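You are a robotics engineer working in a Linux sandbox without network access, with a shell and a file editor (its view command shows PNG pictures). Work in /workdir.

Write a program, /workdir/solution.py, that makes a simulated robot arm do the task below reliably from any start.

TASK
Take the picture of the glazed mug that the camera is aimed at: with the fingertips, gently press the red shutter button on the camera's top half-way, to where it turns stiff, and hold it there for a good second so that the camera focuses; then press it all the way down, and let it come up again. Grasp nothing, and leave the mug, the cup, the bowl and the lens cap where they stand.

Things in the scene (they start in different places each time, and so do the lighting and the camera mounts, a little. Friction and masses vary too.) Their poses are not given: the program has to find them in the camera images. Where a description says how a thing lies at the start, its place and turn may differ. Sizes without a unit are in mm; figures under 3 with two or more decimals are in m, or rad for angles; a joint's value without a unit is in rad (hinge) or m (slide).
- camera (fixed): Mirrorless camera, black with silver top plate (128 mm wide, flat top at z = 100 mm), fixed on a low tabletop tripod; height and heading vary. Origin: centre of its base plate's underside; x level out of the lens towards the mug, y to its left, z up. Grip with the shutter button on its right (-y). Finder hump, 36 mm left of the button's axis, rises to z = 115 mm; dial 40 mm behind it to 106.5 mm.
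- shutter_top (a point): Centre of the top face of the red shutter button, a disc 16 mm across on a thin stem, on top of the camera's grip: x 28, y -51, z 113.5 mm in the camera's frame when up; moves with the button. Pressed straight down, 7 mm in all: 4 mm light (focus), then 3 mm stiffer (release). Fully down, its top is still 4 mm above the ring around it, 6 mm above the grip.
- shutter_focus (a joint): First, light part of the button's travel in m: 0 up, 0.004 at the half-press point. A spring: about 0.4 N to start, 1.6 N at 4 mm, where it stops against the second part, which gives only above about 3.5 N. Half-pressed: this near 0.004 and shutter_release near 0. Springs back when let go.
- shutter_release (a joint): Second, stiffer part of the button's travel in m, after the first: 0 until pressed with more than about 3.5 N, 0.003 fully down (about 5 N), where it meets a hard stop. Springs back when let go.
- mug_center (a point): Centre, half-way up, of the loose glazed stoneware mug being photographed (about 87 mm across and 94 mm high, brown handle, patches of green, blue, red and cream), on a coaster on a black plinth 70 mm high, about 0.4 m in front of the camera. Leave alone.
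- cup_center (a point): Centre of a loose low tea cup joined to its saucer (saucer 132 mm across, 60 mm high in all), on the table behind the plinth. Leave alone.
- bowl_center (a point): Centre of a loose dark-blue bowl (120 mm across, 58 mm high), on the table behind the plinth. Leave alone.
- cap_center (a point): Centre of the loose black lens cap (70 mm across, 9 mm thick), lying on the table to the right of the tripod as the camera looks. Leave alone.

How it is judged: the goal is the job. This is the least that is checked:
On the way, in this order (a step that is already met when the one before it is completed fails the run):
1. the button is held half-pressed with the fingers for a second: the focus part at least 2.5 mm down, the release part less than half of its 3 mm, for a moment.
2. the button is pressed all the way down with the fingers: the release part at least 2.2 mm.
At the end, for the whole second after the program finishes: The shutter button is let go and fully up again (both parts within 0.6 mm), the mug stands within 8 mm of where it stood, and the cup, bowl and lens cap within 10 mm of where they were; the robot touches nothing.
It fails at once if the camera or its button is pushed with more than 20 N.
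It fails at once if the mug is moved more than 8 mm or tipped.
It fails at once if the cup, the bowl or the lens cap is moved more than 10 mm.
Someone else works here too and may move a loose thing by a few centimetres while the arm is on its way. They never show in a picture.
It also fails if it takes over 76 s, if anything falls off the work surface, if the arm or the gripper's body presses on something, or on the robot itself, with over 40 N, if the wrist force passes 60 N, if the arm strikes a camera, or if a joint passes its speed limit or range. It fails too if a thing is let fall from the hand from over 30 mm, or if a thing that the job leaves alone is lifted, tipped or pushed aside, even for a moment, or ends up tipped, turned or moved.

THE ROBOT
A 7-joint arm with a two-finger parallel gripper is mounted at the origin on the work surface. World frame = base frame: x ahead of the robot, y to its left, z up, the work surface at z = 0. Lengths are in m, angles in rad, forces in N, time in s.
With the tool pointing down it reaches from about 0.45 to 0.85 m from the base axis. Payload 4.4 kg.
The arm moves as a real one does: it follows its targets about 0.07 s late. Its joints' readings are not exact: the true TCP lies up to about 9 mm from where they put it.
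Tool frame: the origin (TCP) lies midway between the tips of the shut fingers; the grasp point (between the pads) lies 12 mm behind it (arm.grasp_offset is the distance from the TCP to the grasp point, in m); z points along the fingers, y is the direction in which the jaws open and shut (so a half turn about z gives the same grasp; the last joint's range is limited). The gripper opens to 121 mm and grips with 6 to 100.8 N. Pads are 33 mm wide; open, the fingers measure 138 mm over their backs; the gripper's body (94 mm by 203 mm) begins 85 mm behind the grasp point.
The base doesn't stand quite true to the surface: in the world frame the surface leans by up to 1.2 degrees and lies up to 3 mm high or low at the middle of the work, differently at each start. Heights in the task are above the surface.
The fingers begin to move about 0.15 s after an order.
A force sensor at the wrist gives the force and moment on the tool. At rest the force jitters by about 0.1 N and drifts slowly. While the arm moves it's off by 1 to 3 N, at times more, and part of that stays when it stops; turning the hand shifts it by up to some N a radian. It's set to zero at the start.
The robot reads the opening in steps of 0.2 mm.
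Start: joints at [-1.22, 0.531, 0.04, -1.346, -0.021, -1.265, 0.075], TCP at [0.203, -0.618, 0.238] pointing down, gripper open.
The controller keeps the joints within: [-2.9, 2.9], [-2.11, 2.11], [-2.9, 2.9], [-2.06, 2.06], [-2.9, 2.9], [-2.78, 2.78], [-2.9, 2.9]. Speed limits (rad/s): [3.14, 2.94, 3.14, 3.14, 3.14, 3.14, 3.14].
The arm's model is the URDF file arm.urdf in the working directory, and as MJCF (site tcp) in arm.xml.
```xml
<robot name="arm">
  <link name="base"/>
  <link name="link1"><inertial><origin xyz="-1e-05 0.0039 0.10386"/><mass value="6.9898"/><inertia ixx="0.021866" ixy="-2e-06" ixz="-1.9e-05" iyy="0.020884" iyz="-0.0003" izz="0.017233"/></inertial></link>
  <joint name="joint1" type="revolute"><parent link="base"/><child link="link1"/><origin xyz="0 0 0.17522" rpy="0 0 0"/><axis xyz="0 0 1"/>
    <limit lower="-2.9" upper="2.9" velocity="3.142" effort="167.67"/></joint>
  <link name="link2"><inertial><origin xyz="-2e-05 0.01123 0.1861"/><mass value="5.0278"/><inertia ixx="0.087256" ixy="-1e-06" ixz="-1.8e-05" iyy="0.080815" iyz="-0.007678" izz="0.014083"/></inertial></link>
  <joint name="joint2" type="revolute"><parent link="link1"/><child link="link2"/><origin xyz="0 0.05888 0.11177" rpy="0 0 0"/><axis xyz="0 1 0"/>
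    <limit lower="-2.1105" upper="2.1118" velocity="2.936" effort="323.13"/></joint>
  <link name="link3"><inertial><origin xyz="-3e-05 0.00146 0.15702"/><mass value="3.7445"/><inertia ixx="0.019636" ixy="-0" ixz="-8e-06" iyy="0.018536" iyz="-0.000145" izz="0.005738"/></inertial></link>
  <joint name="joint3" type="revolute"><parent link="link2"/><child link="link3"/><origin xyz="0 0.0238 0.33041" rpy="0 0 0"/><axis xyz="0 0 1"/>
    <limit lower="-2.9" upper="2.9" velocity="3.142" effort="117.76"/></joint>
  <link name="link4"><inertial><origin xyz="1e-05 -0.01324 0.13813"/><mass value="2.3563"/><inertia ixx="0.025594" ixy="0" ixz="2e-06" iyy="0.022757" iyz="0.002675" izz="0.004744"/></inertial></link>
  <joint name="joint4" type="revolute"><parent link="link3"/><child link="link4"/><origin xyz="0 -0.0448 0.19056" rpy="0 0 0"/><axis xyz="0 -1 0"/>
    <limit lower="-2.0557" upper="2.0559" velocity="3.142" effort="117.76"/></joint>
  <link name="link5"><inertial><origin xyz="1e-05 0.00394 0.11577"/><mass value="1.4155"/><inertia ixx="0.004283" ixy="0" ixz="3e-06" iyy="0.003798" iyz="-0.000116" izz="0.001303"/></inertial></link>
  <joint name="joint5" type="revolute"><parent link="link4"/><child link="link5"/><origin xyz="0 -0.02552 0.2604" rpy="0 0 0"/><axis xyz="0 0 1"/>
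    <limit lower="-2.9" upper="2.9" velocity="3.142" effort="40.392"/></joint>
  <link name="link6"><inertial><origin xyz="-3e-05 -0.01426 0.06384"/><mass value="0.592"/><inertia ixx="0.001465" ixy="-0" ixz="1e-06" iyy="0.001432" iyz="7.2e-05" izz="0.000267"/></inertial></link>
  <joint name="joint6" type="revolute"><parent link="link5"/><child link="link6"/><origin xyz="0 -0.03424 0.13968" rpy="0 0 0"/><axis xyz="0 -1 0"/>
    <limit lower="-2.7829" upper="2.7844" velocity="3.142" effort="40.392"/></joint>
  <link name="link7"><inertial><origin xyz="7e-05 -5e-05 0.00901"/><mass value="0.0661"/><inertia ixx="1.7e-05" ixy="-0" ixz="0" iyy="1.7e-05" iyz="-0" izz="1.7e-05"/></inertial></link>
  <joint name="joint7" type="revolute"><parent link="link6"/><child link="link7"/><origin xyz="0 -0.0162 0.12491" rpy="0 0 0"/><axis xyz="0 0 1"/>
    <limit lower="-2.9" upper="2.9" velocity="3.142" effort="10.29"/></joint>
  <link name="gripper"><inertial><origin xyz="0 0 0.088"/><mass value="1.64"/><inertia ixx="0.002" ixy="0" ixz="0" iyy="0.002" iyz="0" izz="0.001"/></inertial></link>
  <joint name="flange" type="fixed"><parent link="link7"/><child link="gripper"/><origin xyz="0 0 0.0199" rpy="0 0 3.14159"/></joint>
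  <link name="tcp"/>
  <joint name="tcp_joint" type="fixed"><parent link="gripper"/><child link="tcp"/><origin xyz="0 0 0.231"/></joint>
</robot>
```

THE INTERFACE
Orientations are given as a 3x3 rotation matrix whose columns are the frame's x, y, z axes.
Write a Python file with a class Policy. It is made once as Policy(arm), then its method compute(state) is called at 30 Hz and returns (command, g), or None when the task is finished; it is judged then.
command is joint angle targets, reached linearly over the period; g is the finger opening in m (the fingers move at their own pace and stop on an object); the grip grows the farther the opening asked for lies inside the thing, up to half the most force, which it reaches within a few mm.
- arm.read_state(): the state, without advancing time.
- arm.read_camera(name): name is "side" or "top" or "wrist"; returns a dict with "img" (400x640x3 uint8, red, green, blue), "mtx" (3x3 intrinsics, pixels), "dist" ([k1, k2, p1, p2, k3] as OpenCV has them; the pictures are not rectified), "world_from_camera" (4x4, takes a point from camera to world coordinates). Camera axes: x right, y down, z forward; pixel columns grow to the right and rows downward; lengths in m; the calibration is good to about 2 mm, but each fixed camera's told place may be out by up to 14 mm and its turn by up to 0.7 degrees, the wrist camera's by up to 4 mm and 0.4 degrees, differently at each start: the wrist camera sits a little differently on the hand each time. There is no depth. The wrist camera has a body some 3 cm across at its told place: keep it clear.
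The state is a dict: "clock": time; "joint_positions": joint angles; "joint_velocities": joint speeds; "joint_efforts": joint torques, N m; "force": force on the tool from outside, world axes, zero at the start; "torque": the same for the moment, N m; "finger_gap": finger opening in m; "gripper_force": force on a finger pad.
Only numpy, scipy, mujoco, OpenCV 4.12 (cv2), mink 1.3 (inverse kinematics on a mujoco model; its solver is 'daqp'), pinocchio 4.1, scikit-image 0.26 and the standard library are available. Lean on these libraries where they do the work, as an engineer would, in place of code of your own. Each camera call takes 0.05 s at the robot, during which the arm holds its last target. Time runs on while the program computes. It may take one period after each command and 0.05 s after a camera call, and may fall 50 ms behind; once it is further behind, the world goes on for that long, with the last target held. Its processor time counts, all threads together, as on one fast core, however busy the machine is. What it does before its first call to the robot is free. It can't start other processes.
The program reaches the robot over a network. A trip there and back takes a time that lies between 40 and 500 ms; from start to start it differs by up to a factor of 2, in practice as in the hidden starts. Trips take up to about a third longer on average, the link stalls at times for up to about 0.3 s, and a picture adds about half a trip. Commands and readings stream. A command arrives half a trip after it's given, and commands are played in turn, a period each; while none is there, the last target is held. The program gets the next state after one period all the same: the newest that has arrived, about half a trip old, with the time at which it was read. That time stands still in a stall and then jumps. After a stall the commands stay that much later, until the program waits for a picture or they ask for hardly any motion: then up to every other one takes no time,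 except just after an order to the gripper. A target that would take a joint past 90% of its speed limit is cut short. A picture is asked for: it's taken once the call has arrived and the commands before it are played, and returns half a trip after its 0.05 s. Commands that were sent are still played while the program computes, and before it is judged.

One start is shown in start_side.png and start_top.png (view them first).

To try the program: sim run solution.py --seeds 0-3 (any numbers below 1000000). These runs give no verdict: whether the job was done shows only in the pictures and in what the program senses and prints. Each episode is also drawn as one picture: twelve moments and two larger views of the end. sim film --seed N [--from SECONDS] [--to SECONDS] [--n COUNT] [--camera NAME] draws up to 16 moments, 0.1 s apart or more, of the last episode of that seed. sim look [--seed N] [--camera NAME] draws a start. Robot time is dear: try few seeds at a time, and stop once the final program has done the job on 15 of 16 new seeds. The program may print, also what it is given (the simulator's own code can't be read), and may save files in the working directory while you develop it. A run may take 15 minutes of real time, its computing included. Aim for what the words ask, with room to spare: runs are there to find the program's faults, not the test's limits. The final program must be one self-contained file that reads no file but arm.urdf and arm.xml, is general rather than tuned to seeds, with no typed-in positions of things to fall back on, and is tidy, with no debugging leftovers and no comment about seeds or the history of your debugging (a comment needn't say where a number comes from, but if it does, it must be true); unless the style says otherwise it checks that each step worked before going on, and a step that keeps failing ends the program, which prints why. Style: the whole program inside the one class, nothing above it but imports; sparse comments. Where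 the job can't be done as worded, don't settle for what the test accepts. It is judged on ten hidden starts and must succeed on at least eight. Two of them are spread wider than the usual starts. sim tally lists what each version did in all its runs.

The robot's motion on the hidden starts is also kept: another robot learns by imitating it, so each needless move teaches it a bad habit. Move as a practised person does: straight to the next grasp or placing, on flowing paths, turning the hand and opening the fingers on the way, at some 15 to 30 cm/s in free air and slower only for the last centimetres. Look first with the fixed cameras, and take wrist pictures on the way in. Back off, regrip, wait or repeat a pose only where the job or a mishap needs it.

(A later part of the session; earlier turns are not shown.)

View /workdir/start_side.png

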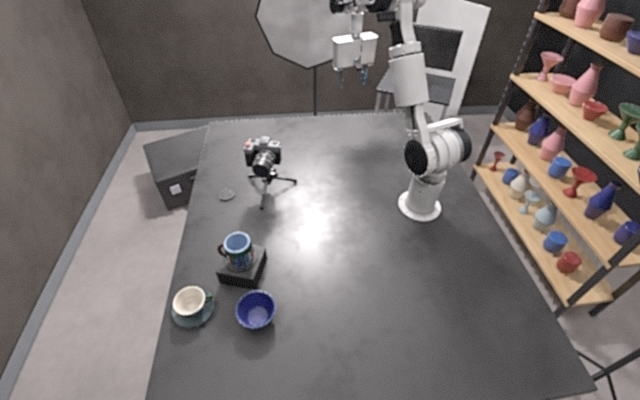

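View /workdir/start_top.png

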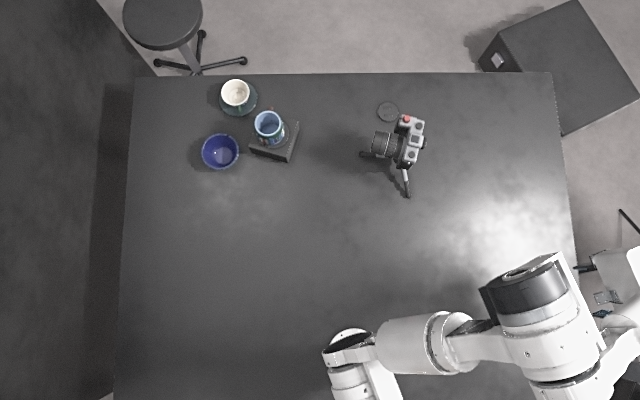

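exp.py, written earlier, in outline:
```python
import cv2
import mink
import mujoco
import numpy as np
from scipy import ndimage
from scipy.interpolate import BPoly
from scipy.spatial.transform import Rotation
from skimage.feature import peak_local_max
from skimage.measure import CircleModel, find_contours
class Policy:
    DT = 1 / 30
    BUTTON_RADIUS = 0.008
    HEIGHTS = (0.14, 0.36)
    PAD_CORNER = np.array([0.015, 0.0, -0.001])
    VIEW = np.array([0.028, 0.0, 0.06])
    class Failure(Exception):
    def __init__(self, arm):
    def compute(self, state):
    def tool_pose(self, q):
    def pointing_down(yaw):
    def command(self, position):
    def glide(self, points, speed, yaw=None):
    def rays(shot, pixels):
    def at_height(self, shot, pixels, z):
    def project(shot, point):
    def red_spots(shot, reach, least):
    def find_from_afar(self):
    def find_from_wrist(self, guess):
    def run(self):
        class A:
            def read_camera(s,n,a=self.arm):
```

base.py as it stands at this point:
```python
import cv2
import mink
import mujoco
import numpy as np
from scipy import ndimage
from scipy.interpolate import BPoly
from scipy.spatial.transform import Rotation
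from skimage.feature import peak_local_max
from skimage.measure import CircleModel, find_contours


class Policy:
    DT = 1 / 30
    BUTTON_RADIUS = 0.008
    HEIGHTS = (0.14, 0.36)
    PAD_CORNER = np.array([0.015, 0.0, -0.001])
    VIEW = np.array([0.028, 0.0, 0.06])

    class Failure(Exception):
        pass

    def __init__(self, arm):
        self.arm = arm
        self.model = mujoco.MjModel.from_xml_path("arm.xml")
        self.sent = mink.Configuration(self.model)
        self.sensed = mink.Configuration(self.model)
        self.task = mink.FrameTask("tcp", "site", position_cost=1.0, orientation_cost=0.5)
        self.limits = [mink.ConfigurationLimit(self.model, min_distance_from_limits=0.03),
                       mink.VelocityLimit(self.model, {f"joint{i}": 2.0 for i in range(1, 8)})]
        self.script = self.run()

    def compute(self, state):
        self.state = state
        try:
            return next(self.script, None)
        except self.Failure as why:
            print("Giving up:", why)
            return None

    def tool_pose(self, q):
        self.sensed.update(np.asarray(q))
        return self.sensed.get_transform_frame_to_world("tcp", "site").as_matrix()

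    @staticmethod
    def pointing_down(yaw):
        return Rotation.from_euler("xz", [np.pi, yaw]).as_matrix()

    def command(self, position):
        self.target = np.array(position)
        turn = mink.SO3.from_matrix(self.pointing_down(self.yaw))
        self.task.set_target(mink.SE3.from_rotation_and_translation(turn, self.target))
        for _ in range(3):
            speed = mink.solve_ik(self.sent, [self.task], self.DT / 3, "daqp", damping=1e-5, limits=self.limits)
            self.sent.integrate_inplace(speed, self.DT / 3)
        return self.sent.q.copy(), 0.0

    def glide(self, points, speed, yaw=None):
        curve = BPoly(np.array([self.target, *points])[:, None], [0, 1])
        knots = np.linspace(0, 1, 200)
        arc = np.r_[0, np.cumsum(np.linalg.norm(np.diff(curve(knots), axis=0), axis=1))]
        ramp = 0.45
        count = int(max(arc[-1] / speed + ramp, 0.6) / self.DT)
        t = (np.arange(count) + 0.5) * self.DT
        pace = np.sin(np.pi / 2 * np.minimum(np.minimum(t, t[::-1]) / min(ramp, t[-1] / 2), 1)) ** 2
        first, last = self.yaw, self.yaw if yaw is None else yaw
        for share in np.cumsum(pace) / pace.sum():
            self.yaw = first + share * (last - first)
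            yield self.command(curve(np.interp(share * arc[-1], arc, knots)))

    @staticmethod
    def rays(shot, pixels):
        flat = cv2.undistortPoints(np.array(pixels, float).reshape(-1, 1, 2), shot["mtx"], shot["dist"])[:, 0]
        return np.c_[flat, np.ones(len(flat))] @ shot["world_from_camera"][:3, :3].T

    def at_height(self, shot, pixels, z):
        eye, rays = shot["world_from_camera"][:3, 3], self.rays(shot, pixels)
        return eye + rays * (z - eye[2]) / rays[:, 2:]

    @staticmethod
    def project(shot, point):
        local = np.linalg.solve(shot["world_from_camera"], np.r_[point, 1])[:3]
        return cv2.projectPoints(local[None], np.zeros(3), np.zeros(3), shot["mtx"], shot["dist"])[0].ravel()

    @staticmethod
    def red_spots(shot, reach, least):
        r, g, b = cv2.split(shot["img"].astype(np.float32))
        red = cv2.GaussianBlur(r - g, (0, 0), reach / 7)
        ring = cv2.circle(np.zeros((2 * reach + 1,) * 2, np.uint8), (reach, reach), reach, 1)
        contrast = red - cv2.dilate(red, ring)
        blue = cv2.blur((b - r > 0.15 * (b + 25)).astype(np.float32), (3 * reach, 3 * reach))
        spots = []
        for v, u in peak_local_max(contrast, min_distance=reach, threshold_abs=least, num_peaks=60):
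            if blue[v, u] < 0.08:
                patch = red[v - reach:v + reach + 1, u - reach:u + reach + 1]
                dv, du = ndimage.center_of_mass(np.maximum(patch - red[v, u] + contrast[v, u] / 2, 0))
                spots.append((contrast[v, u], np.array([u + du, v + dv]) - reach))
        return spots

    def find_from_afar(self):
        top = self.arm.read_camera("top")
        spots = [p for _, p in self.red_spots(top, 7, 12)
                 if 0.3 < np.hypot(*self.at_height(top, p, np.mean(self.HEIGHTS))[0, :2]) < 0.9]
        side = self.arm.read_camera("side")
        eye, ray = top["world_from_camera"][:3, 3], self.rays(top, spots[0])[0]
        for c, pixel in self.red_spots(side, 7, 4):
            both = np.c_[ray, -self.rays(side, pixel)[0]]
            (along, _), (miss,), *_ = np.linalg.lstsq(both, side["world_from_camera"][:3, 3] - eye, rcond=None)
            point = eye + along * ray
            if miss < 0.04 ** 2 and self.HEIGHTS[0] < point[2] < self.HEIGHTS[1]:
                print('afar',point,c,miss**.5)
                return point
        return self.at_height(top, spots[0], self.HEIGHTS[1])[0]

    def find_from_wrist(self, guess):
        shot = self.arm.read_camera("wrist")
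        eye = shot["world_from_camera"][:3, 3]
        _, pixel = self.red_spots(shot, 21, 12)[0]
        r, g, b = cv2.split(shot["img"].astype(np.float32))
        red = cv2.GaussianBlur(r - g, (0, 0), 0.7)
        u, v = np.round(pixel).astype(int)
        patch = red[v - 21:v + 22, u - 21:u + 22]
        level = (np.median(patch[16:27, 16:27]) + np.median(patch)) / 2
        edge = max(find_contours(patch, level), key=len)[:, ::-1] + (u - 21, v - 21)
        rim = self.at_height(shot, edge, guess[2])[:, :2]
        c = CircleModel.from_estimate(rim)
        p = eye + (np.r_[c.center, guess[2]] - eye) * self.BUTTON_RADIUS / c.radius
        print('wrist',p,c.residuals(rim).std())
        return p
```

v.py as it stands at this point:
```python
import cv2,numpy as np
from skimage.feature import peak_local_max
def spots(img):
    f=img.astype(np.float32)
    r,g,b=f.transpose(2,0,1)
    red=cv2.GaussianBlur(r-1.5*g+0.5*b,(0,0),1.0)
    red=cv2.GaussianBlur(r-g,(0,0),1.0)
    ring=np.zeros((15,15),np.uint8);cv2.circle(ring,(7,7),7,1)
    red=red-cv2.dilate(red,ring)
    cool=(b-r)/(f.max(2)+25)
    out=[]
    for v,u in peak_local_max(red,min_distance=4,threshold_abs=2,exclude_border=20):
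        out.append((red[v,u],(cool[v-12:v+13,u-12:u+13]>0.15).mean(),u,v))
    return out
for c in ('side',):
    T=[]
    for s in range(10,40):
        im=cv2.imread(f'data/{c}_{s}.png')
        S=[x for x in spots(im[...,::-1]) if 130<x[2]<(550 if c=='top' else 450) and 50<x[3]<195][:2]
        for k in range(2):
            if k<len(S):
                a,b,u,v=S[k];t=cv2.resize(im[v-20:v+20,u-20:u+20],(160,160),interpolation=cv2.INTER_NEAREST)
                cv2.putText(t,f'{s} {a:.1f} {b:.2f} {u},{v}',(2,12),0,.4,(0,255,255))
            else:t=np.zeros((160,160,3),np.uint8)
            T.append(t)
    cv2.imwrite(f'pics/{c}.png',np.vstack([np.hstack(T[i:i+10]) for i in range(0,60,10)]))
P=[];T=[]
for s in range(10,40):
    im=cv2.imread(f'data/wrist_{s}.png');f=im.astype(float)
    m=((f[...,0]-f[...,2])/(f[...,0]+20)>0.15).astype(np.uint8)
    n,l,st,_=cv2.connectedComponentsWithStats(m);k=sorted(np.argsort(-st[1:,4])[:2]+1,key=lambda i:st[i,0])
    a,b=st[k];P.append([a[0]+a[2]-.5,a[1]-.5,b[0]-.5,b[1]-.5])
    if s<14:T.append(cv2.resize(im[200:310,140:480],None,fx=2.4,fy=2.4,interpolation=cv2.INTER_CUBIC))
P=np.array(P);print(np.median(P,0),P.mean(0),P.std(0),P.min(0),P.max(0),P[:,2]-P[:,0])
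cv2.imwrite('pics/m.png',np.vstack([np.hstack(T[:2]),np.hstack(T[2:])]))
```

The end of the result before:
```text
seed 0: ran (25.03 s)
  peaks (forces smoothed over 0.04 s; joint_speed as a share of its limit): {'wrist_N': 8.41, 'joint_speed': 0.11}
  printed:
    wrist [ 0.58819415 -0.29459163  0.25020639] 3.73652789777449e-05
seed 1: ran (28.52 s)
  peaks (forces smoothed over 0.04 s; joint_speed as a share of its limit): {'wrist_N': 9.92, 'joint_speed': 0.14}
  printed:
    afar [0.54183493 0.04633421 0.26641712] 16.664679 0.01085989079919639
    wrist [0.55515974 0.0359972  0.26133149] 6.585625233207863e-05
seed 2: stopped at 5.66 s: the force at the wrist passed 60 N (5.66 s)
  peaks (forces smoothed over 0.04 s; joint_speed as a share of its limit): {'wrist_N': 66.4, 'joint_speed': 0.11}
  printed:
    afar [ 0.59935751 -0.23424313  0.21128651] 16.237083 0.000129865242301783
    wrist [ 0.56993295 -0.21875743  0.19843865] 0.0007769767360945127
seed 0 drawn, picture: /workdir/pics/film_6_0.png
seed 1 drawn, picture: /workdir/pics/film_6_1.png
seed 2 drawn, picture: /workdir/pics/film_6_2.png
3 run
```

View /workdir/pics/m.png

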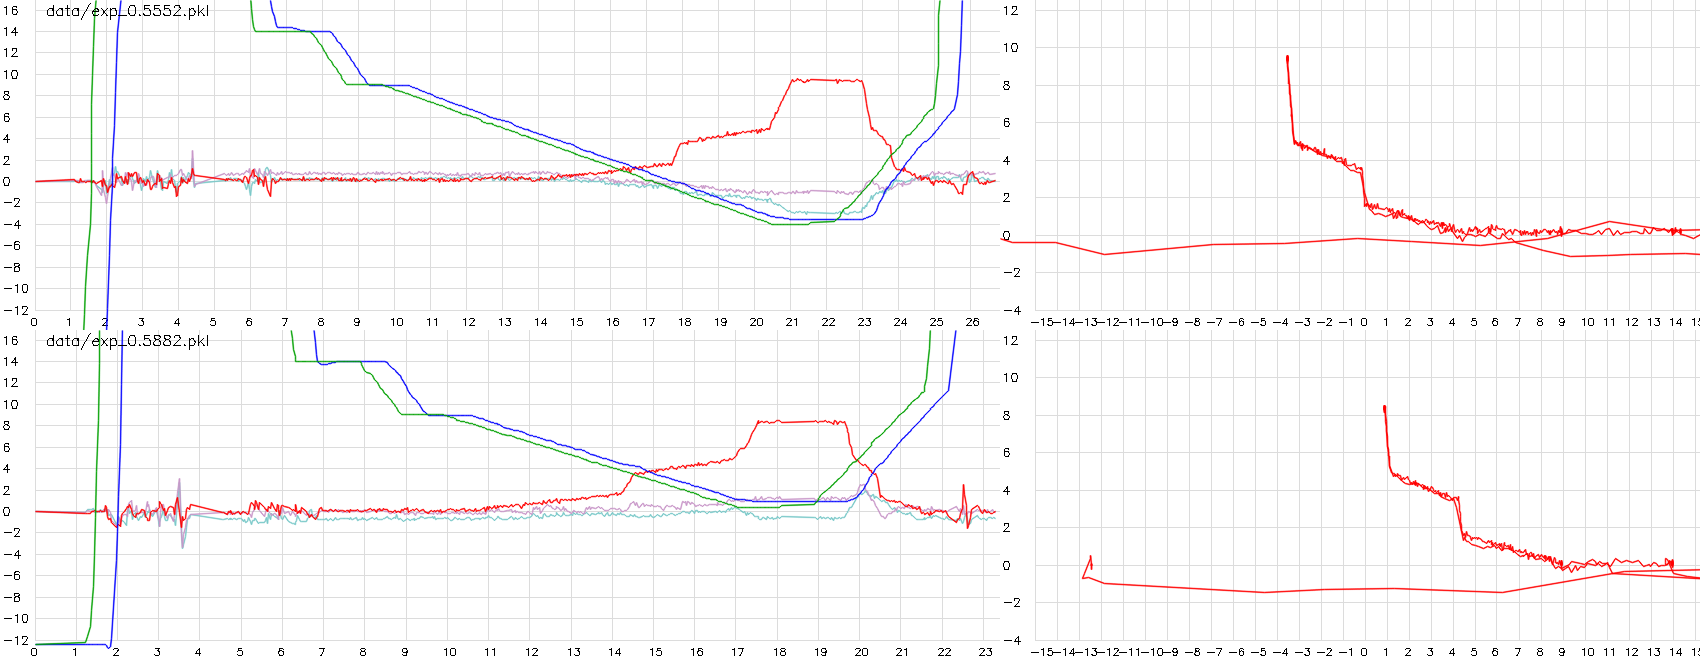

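```bash
cd /workdir; p=$(sim film --seed 2 --from 4 --to 5.6 --n 4 --camera wrist | awk '{print $NF}'); cp $p pics/a.png; cat > v.py <<'E'
import pickle,glob,cv2,numpy as np
from base import Policy
P=Policy(None)
R=[]
for f in sorted(glob.glob('data/exp*')):
    S,L,b=pickle.load(open(f,'rb'))
    for n,x,st,q in S[:2]: print(n,P.red_spots(x,7,2)[:30])
    print(P.project(S[1][1],b))
    w=S[2][1];u,v=P.project(w,b).astype(int)
    print(np.linalg.inv(P.tool_pose(S[2][3]))@w['world_from_camera'],np.linalg.inv(P.tool_pose(S[2][2]['joint_positions']))@w['world_from_camera'])
    R.append(np.hstack([w['img'],cv2.resize(w['img'][v-25:v+25,u-25:u+25],(400,400),interpolation=cv2.INTER_NEAREST),S[3][1]['img']]))
    print(w['img'][v,u-16:u+17].T)
cv2.imwrite('pics/m.png',np.vstack(R)[...,::-1])
E
python v.py
```

View /workdir/pics/a.png

View /workdir/pics/m.png

```text
Traceback (most recent call last):
  File "/workdir/v.py", line 3, in <module>
    P=Policy(None)
  File "/workdir/base.py", line 30, in __init__
    self.script = self.run()
                  ^^^^^^^^
AttributeError: 'Policy' object has no attribute 'run'
```

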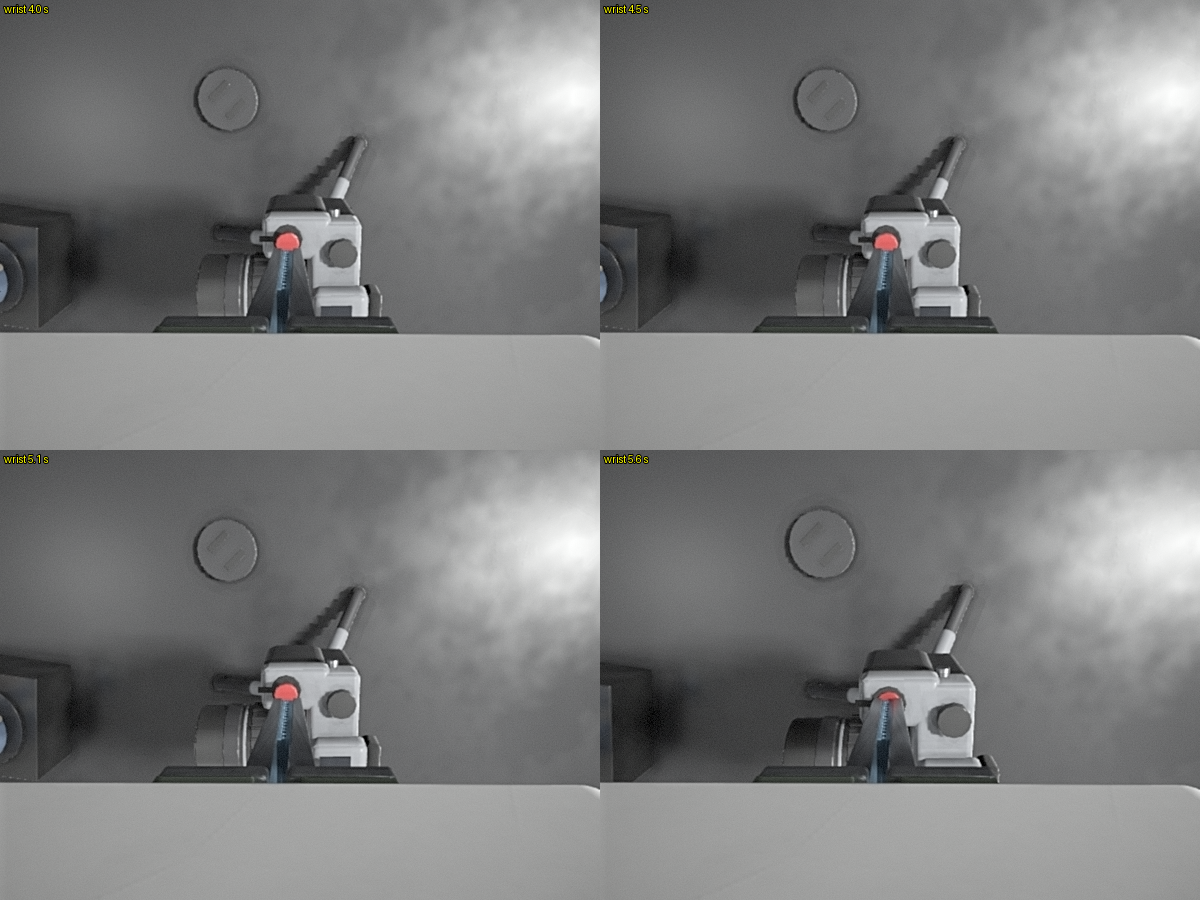

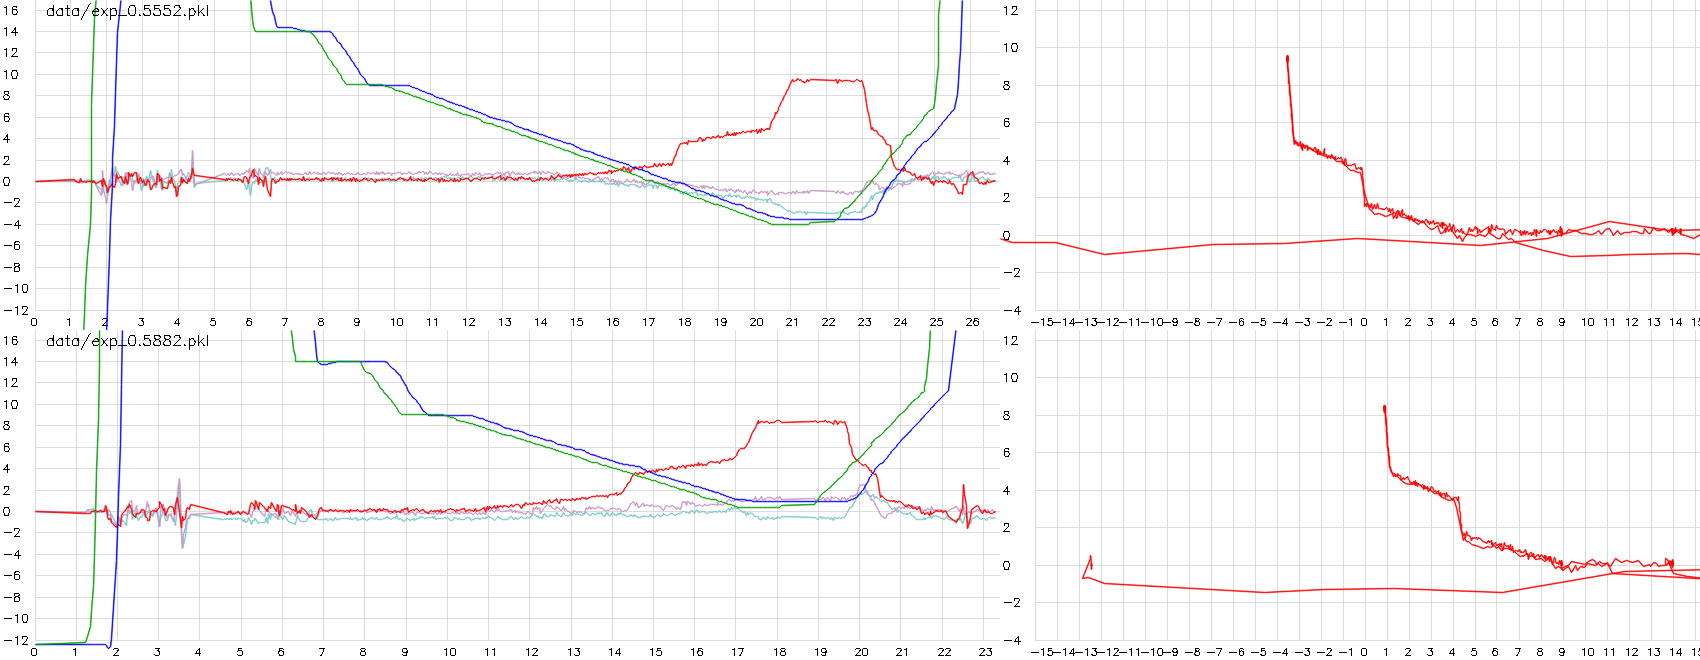

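```bash
cd /workdir; sed -i 's/from base/from exp/' v.py; python v.py
```

View /workdir/pics/m.png

```text
top [(np.float32(43.615288), array([345.83018651, 158.2798651 ]))]
side [(np.float32(16.664679), array([287.71458188, 169.05179766])), (np.float32(6.5039444), array([580.63582295, 192.35463384])), (np.float32(6.343808), array([503.77904914, 169.23735152])), (np.float32(4.267945), array([542.93902833, 185.93577457])), (np.float32(3.376772), array([600.11705193, 112.63011894])), (np.float32(2.8615913), array([552.60396867,  74.82224667])), (np.float32(2.3227253), array([555.58325436, 155.52112655])), (np.float32(2.020893), array([584.78857775,  97.9403882 ]))]
[286.90645505 169.47769159]
[[ 1.31108921e-03 -9.69422990e-01 -2.45392233e-01  8.07846006e-02]
 [ 9.99998820e-01  1.07438969e-03  1.09844385e-03  6.04798775e-03]
 [-8.01209840e-04 -2.45393383e-01  9.69423254e-01 -2.10235468e-01]
 [ 0.00000000e+00  0.00000000e+00  0.00000000e+00  1.00000000e+00]] [[ 1.08122771e-03 -9.69345045e-01 -2.45701069e-01  8.08099989e-02]
 [ 9.99999307e-01  9.33410197e-04  7.18069386e-04  6.11830902e-03]
 [-4.66717118e-04 -2.45701675e-01  9.69345382e-01 -2.10151501e-01]
 [ 0.00000000e+00  0.00000000e+00  0.00000000e+00  1.00000000e+00]]
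[[191 188 157 110  94 124 191 239 253 252 255 255 255 255 254 252 255 255
  255 255 255 255 255 255 254 254 251 227 166 115 130 182 193]
 [191 187 154 101  73  84 127 153 150 140 141 140 140 138 137 135 138 139
  142 141 139 139 140 139 140 145 154 149 110  81 114 176 191]
 [195 191 157 103  75  85 128 153 150 140 141 140 140 138 137 136 138 139
  142 141 139 139 140 140 140 145 155 149 111  83 115 178 194]]
top [(np.float32(50.832237), array([463.14444755, 144.80583241]))]
side [(np.float32(15.297569), array([506.01803433, 179.73342266])), (np.float32(13.9960785), array([513.26034817, 167.67772258])), (np.float32(12.386623), array([585.30601682, 205.56040895])), (np.float32(7.222006), array([549.1259998 , 195.96743504])), (np.float32(5.6695137), array([567.49492072,  72.70192175])), (np.float32(5.199524), array([559.79508675,  89.1476314 ])), (np.float32(5.1688538), array([584.41977344, 274.23303702])), (np.float32(3.5581737), array([187.05081577, 189.38387248])), (np.float32(2.8784332), array([606.02164063, 189.94811399])), (np.float32(2.3040924), array([591.25733051, 110.92934633]))]
[281.68369002 120.3107276 ]
[[ 6.17002824e-04 -9.69342198e-01 -2.45713904e-01  8.06682005e-02]
 [ 9.99998850e-01  2.57753022e-04  1.49422246e-03  6.30974971e-03]
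 [-1.38507938e-03 -2.45714544e-01  9.69341243e-01 -2.10429235e-01]
 [ 0.00000000e+00  0.00000000e+00  0.00000000e+00  1.00000000e+00]] [[ 7.55830033e-04 -9.69474900e-01 -2.45189410e-01  8.05544878e-02]
 [ 9.99999288e-01  5.06263194e-04  1.08087880e-03  6.14604277e-03]
 [-9.23754494e-04 -2.45190053e-01  9.69474592e-01 -2.10675299e-01]
 [ 0.00000000e+00  0.00000000e+00  0.00000000e+00  1.00000000e+00]]
[[ 89 100 130 123 110  96  62  35  65 141 197 218 218 219 222 220 220 222
  222 219 219 221 220 218 204 160  99 104 152 161 157 159 161]
 [ 90 101 131 124 111  94  53  13  24  77 112 117 107 104 106 103 102 105
  104 102 102 105 109 118 120  98  61  85 145 160 158 161 163]
 [ 91 102 132 125 111  95  53  14  24  77 112 117 107 103 105 102 102 104
  103 101 101 105 109 117 120  98  61  86 146 162 160 163 165]]
```

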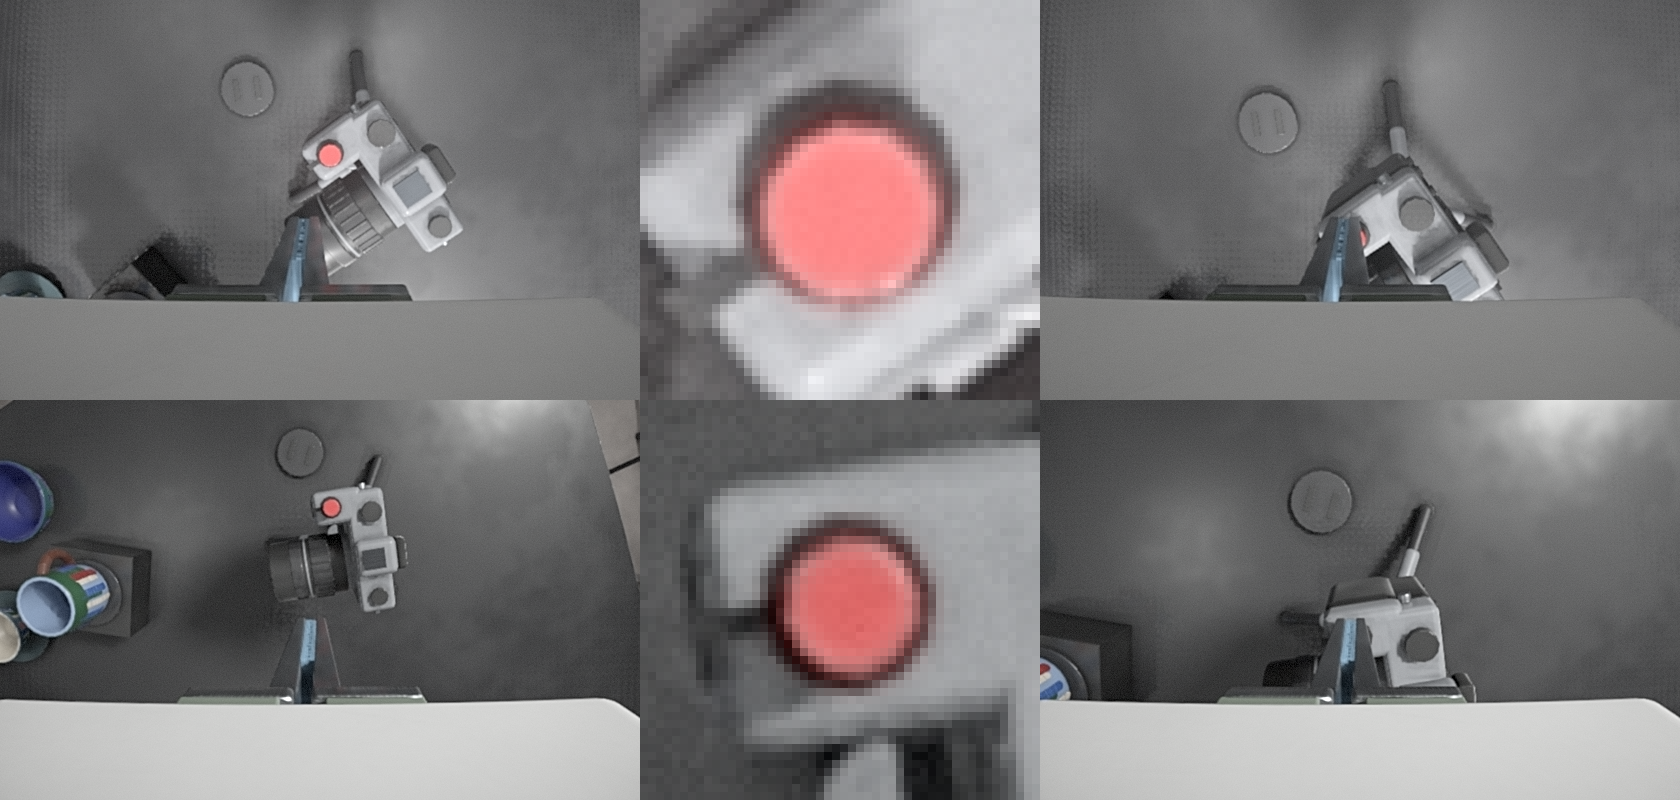

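```bash
cd /workdir; cat > solution.py <<'E'
import cv2
import mink
import mujoco
import numpy as np
from scipy import ndimage
from scipy.interpolate import BPoly
from scipy.spatial.transform import Rotation
from skimage.feature import peak_local_max
from skimage.measure import CircleModel, find_contours


class Policy:
    """Finds the shutter button by sight and presses its two stages by feel, with the fingers shut."""

    DT = 1 / 30
    UP = np.array([0.0, 0.0, 1.0])
    TRIES = 3

    BUTTON_RADIUS = 0.008
    FOCUS_TRAVEL = 0.004
    RELEASE_TRAVEL = 0.003
    # Force against fingertip depth, with a little give at each stop.
    DEPTHS = (0.0, 0.0001, 0.0041, 0.0043, 0.0074, 0.0087)
    FORCES = (0.0, 0.4, 1.6, 3.5, 5.0, 20.0)
    HALF_FORCE = (1.9, 3.3)
    FULL_FORCE = 5.8
    HOLD_TIME = 1.1

    HEIGHTS = (0.15, 0.34)  # search range for the button
    PAD_CORNER = np.array([0.015, 0.0, -0.001])  # visible end of the seam between the pads, tool frame
    VIEW = np.array([0.045, 0.0, 0.065])  # tool frame; seen clear of the fingers
    MARGIN = 0.013  # allowance for error in the seen height
    LEAD = 0.003  # readings come late: never command farther than this beyond the last one

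    class Failure(Exception):
        pass

    def __init__(self, arm):
        self.arm = arm
        model = mujoco.MjModel.from_xml_path("arm.xml")
        self.sent = mink.Configuration(model)
        self.sensed = mink.Configuration(model)
        self.task = mink.FrameTask("tcp", "site", position_cost=1.0, orientation_cost=0.5)
        self.limits = [mink.ConfigurationLimit(model, min_distance_from_limits=0.03),
                       mink.VelocityLimit(model, {f"joint{i}": 2.0 for i in range(1, 8)})]
        self.state = self.target = self.yaw = self.force_zero = None
        self.script = self.run()

    def compute(self, state):
        self.state = state
        try:
            return next(self.script, None)
        except self.Failure as why:
            print("Giving up:", why)
            return None

    def run(self):
        self.sent.update(np.array(self.state["joint_positions"]))
        pose = self.tool_pose()
        self.target, self.yaw = pose[:3, 3], np.arctan2(pose[1, 0], pose[0, 0])
        button = self.find_from_afar()
        for _ in range(self.TRIES):
            button = yield from self.approach(button)
            try:
                yield from self.half_press(button[2])
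                yield from self.full_press()
            except self.Failure as why:
                print("Press failed:", why)
                yield from self.let_go()
            else:
                yield from self.let_go()
                print("Picture taken.")
                return
        raise self.Failure("the press keeps failing")

    # Steps

    def approach(self, guess):
        yaw = np.arctan2(guess[1], guess[0])
        for _ in range(self.TRIES + 1):
            view = guess - self.pointing_down(yaw) @ self.VIEW
            crest = (self.target + view) / 2
            crest[2] = max(crest[2], view[2] + 0.1 * np.linalg.norm(view - self.target))
            yield from self.glide([crest, view], 0.28, yaw)
            for _ in range(3):
                yield self.command(view)
            shot = self.arm.read_camera("wrist")
            self.state = self.arm.read_state()
            disc, shift = self.find_disc(shot, guess), self.mount_error(shot)
            if disc is None or shift is None:
                print("No clear wrist view of the", "button." if disc is None else "fingertips.")
                guess = guess - self.pointing_down(yaw) @ (0.02, 0.01, 0.005)
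            elif view[2] - disc[2] > 1.6 * self.VIEW[2]:  # too far off to trust the height
                guess = disc + shift
            else:
                button = disc + shift
                start = button + self.MARGIN * self.UP
                drop = (view[2] - start[2]) * self.UP
                yield from self.glide([start + 0.7 * drop, start + 0.3 * drop, start], 0.15)
                return button
        raise self.Failure("the wrist camera gets no clear view of the button")

    def half_press(self, seen_top):
        """Feels for the button, follows its light spring to where it turns stiff, and holds there."""
        start = top = self.target[2]
        heights, forces = [], []
        force, held_since = 0.0, None
        for fresh in self.ticks(15, "no steady half-press"):
            height = self.tool_pose()[2, 3]
            if fresh and height < start:
                heights.append(height)
                forces.append(self.state["force"][2])
                top, self.force_zero = self.fit_spring(np.array(heights), np.array(forces))
                force = np.mean(forces[-3:]) - self.force_zero
            if force > self.FORCES[-2]:
                raise self.Failure("the fingers met something hard")
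            if top < seen_top - self.MARGIN:
                raise self.Failure("no button under the fingers")

            speed = 0.0
            if force < self.HALF_FORCE[0]:
                room = self.target[2] - max(top - 0.95 * self.FOCUS_TRAVEL, min(height, start) - self.LEAD)
                speed = np.clip(room / 0.1, 0.0003, 0.0045)
            elif force > self.HALF_FORCE[1]:
                speed = -0.0002
            if not self.HALF_FORCE[0] - 0.15 < force < self.HALF_FORCE[1] + 0.15:
                held_since = None
            elif held_since is None:
                held_since = self.state["clock"]
            elif self.state["clock"] - held_since > self.HOLD_TIME:
                print(f"Held half-pressed at {force:.1f} N.")
                return
            yield self.command(self.target - speed * self.DT * self.UP)

    def fit_spring(self, heights, forces):
        """Height of the button's top and the sensor's zero that best explain the readings."""
        recent = heights < heights.min() + 2 * self.FOCUS_TRAVEL
        heights, forces = heights[recent], forces[recent]
        # Weighted by distance travelled, so that standing still does not drag the fit.
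        weights = np.clip(-np.diff(heights, prepend=heights[0]), 1e-6, 3e-4)
        tops = heights.min() + np.arange(0, self.DEPTHS[-1], 5e-5)
        rest = forces - np.interp(tops[:, None] - heights, self.DEPTHS, self.FORCES)
        zeros = np.average(rest, axis=1, weights=weights)
        best = np.argmin((rest - zeros[:, None]) ** 2 @ weights)
        return tops[best], zeros[best]

    def full_press(self):
        half = self.tool_pose()[2, 3]
        yield from self.glide([self.target - 1.1 * self.RELEASE_TRAVEL * self.UP], 0.02)
        for _ in self.ticks(4, "the button's hard stop was not reached"):
            force = self.state["force"][2] - self.force_zero
            travel = half - self.tool_pose()[2, 3]
            if force > self.FULL_FORCE and travel > 0.9 * self.RELEASE_TRAVEL:
                print(f"Fully pressed: {1000 * travel:.1f} mm further, at {force:.1f} N.")
                return
            if force > 2 * self.FULL_FORCE:
                raise self.Failure("the fingers were stopped short of the full travel")
            yield self.command(self.target - 0.0006 * self.DT * self.UP)

    def let_go(self):
        yield from self.glide([self.target + 0.04 * self.UP], 0.15)
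        for _ in self.ticks(3, "the fingers did not come clear of the button"):
            if self.tool_pose()[2, 3] > self.target[2] - 0.02:
                return
            yield self.command(self.target)

    def ticks(self, seconds, complaint):
        """Tells each period whether the reading is new; fails when the time runs out."""
        clock = None
        for _ in range(round(seconds / self.DT)):
            fresh, clock = self.state["clock"] != clock, self.state["clock"]
            yield fresh
        raise self.Failure(complaint)

    # Motion

    def tool_pose(self):
        self.sensed.update(np.array(self.state["joint_positions"]))
        return self.sensed.get_transform_frame_to_world("tcp", "site").as_matrix()

    @staticmethod
    def pointing_down(yaw):
        return Rotation.from_euler("xz", [np.pi, yaw]).as_matrix()

    def command(self, position):
        self.target = np.array(position)
        turn = mink.SO3.from_matrix(self.pointing_down(self.yaw))
        self.task.set_target(mink.SE3.from_rotation_and_translation(turn, self.target))
        for _ in range(3):
            rates = mink.solve_ik(self.sent, [self.task], self.DT / 3, "daqp", damping=1e-5, limits=self.limits)
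            self.sent.integrate_inplace(rates, self.DT / 3)
        if np.linalg.norm(self.task.compute_error(self.sent)[:3]) > 0.005:
            raise self.Failure("the path leaves the arm's reach")
        return self.sent.q.copy(), 0.0

    def glide(self, points, speed, yaw=None):
        """Follows a Bezier curve from the present target, easing in and out."""
        curve = BPoly(np.array([self.target, *points])[:, None], [0, 1])
        knots = np.linspace(0, 1, 200)
        arc = np.r_[0, np.cumsum(np.linalg.norm(np.diff(curve(knots), axis=0), axis=1))]
        ramp = 0.45
        t = np.arange(self.DT / 2, arc[-1] / speed + ramp, self.DT)
        pace = np.sin(np.pi / 2 * np.minimum(np.minimum(t, t[::-1]) / min(ramp, t[-1] / 2), 1)) ** 2
        first, last = self.yaw, self.yaw if yaw is None else yaw
        for share in np.cumsum(pace) / pace.sum():
            self.yaw = first + share * (last - first)
            yield self.command(curve(np.interp(share * arc[-1], arc, knots)))

    # Vision

    @staticmethod
    def rays(shot, pixels):
        flat = cv2.undistortPoints(np.array(pixels, float).reshape(-1, 1, 2), shot["mtx"], shot["dist"])[:, 0]
        pose = shot["world_from_camera"]
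        return pose[:3, 3], np.c_[flat, np.ones(len(flat))] @ pose[:3, :3].T

    def at_height(self, shot, pixels, z):
        eye, rays = self.rays(shot, pixels)
        return np.squeeze(eye + rays * (z - eye[2]) / rays[:, 2:])

    @staticmethod
    def project(shot, point):
        local = np.linalg.solve(shot["world_from_camera"], np.r_[point, 1])[:3]
        return cv2.projectPoints(local[None], np.zeros(3), np.zeros(3), shot["mtx"], shot["dist"])[0].ravel()

    @staticmethod
    def red_spots(shot, reach, least):
        """Centres of isolated red spots, strongest first, without those beside the mug's blue glaze."""
        r, g, b = cv2.split(cv2.GaussianBlur(shot["img"].astype(np.float32), (0, 0), reach / 7))
        red = np.maximum(r - g - 1.5 * np.maximum(g - b, 0), 0)  # brown does not count
        ring = cv2.circle(np.zeros((2 * reach + 1,) * 2, np.uint8), (reach, reach), reach, 1)
        contrast = red - cv2.dilate(red, ring)
        blue = cv2.blur((b - r > 0.15 * (b + 25)).astype(np.float32), (25, 25))
        spots = []
        for v, u in peak_local_max(contrast, min_distance=reach, threshold_abs=least, num_peaks=60):
            if blue[v, u] < 0.08:
                patch = red[v - reach:v + reach + 1, u - reach:u + reach + 1]
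                dv, du = ndimage.center_of_mass(np.maximum(patch - red[v, u] + contrast[v, u] / 2, 0))
                spots.append(np.array([u + du, v + dv]) - reach)
        return spots

    def find_from_afar(self):
        for _ in range(self.TRIES):
            top = self.arm.read_camera("top")
            spots = [spot for spot in self.red_spots(top, 7, 8)
                     if 0.3 < np.hypot(*self.at_height(top, spot, np.mean(self.HEIGHTS))[:2]) < 0.95]
            if spots:
                break
        else:
            raise self.Failure("the top camera shows no red button")
        eye, (ray,) = self.rays(top, spots[0])
        side = self.arm.read_camera("side")
        for spot in self.red_spots(side, 7, 5):
            side_eye, (side_ray,) = self.rays(side, spot)
            (along, _), miss, *_ = np.linalg.lstsq(np.c_[ray, -side_ray], side_eye - eye, rcond=None)
            point = eye + along * ray
            if miss.sum() < 0.04 ** 2 and self.HEIGHTS[0] < point[2] < self.HEIGHTS[1]:
                return point
        # Glare can hide the button from the side: stay high until the wrist camera has seen it.
        return self.at_height(top, spots[0], self.HEIGHTS[1])

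    def find_disc(self, shot, guess):
        """The button's centre, its distance taken from its size; None unless it is seen whole."""
        r, g, _ = cv2.split(shot["img"].astype(np.float32))
        red = cv2.GaussianBlur(r - g, (0, 0), 0.7)
        eye, reach = shot["world_from_camera"][:3, 3], 21
        for spot in self.red_spots(shot, reach, 12):
            centre = np.round(spot)
            patch = cv2.getRectSubPix(red, (2 * reach + 1,) * 2, centre)
            level = (np.median(cv2.getRectSubPix(red, (9, 9), centre)) + np.percentile(patch, 30)) / 2
            edge = max(find_contours(patch, level), key=len, default=[])
            if len(edge) < 30:
                continue
            rim = self.at_height(shot, edge[:, ::-1] + centre - reach, guess[2])[:, :2]
            circle = CircleModel.from_estimate(rim)
            if circle and circle.residuals(rim).std() < 0.025 * circle.radius:
                point = eye + (np.r_[circle.center, guess[2]] - eye) * 0.984 * self.BUTTON_RADIUS / circle.radius
                if np.linalg.norm((point - guess)[:2]) < 0.15 and self.HEIGHTS[0] < point[2] < self.target[2] - 0.02:
                    return point
        return None

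    def mount_error(self, shot):
        """Shift that brings the blue pads, as the wrist camera sees them, to where the joints put them."""
        corner = (self.tool_pose() @ np.r_[self.PAD_CORNER, 1])[:3]
        centre, reach = np.round(self.project(shot, corner)), 25
        r, _, b = cv2.split(shot["img"].astype(np.float32))
        blue = cv2.GaussianBlur(cv2.getRectSubPix(b - r, (2 * reach + 1,) * 2, centre), (0, 0), 1.0)
        blue -= np.median(blue)
        labels, count = ndimage.label(blue > max(6, 0.4 * np.percentile(blue, 98)))
        if not count:
            return None
        rows, cols = np.nonzero(labels == 1 + np.argmax(np.bincount(labels.ravel())[1:]))
        offset = np.array([cols[rows < rows.min() + 6].mean(), rows.min() - 0.5]) - reach
        if np.abs(offset).max() > 14:
            return None
        return corner - self.at_height(shot, centre + offset, corner[2])
E
cat > log_tail.py <<'E'

_P=Policy
class Policy(_P):
    def __init__(self,arm):
        self.shots=[];self.L=[];self.b=np.zeros(3);self.fit=(0,0)
        class A:
            read_state=staticmethod(arm.read_state)
            def read_camera(s,n):
                x=arm.read_camera(n);self.shots.append((n,x,arm.read_state(),self.target.copy()));return x
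        super().__init__(A())
    def approach(self,g):
        self.b=yield from super().approach(g)
        print('afar',g.round(3),'wrist-afar',((self.b-g)*1e3).round(1),'pics',len(self.shots))
        return self.b
    def fit_spring(self,h,f):
        self.fit=super().fit_spring(h,f);return self.fit
    def compute(self,st):
        c=super().compute(st)
        self.L.append((st,self.target.copy(),self.tool_pose()[:3,3],self.fit))
        if c is None:
            import pickle
            print('felt-seen mm %.1f zero %.2f'%((self.fit[0]-self.b[2])*1e3,self.fit[1]),'%.4f'%self.b[0])
            pickle.dump((self.shots,self.L,self.b),open('data/run_%.4f.pkl'%self.b[0],'wb'))
        return c
E
cat > v.py <<'E'
import pickle,glob,cv2,numpy as np
from solution import Policy
P=Policy(None)
for f in sorted(glob.glob('data/exp*')):
    S,L,b=pickle.load(open(f,'rb'));P.state=S[2][2];P.target=P.tool_pose()[:3,3]
    print(b,P.find_disc(S[2][1],b),P.mount_error(S[2][1]))
for f in sorted(glob.glob('data/probe*')):
    d=pickle.load(open(f,'rb'));P.state=d['L'][-1]
    class A: read_camera=staticmethod(lambda n:d[n])
    P.arm=A;print(P.find_from_afar(),P.mount_error(d['shut']))
for s in range(10,40):
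    t,u=[{'img':cv2.imread(f'data/{c}_{s}.png')[...,::-1]} for c in('top','side')]
    print(s,[tuple(x.round().tolist()) for x in P.red_spots(t,7,8)],[tuple(x.round().tolist()) for x in P.red_spots(u,7,5) if x[0]<450])
E
python v.py
```

```text
[0.55515974 0.0359972  0.26133149] [0.55590224 0.03616168 0.26647046] [ 0.00143539 -0.00509721  0.        ]
[ 0.58819415 -0.29459163  0.25020639] [ 0.58831359 -0.2945548   0.25397748] [ 0.00122163 -0.00183765  0.        ]
[ 0.59935751 -0.23424313  0.21128651] [-7.10145886e-05 -1.85110267e-03  0.00000000e+00]
[0.541865   0.04633643 0.26643258] [-0.0038294 -0.0030745  0.       ]
[ 0.56199702 -0.26960338  0.34      ] [-7.03832832e-05 -1.84673899e-03  0.00000000e+00]
10 [(399.0, 124.0)] [(267.0, 151.0)]
11 [(460.0, 170.0)] [(286.0, 125.0), (291.0, 225.0)]
12 [(365.0, 162.0)] [(293.0, 157.0)]
13 [(377.0, 115.0)] [(257.0, 161.0)]
14 [(370.0, 135.0)] [(274.0, 165.0)]
15 [(436.0, 154.0)] [(292.0, 134.0)]
16 [(365.0, 134.0)] [(258.0, 165.0), (333.0, 259.0)]
17 [(426.0, 115.0)] [(255.0, 141.0)]
18 [(399.0, 130.0)] [(273.0, 152.0)]
19 [(422.0, 173.0)] [(290.0, 136.0)]
20 [(429.0, 171.0), (625.0, 254.0)] []
21 [(390.0, 155.0)] [(283.0, 157.0)]
22 [(471.0, 164.0)] [(292.0, 121.0), (324.0, 209.0)]
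23 [(423.0, 172.0)] [(291.0, 134.0)]
24 [(439.0, 133.0)] [(266.0, 130.0)]
25 [(416.0, 113.0)] [(265.0, 135.0)]
26 [(470.0, 174.0)] [(301.0, 124.0)]
27 [(395.0, 168.0)] [(297.0, 150.0)]
28 [(403.0, 136.0)] []
29 [(399.0, 185.0)] [(308.0, 152.0)]
30 [(423.0, 188.0)] [(309.0, 139.0)]
31 [(440.0, 153.0), (632.0, 222.0)] [(289.0, 132.0)]
32 [(449.0, 132.0)] [(271.0, 126.0), (294.0, 232.0)]
33 [(402.0, 119.0)] [(258.0, 143.0), (284.0, 249.0)]
34 [(381.0, 181.0)] [(296.0, 154.0), (349.0, 264.0)]
35 [(385.0, 186.0)] [(310.0, 160.0)]
36 [(433.0, 141.0)] [(270.0, 134.0)]
37 [(423.0, 154.0)] [(280.0, 140.0), (258.0, 246.0)]
38 [(470.0, 198.0)] [(310.0, 117.0)]
39 [(429.0, 147.0)] [(276.0, 135.0), (301.0, 239.0)]
```

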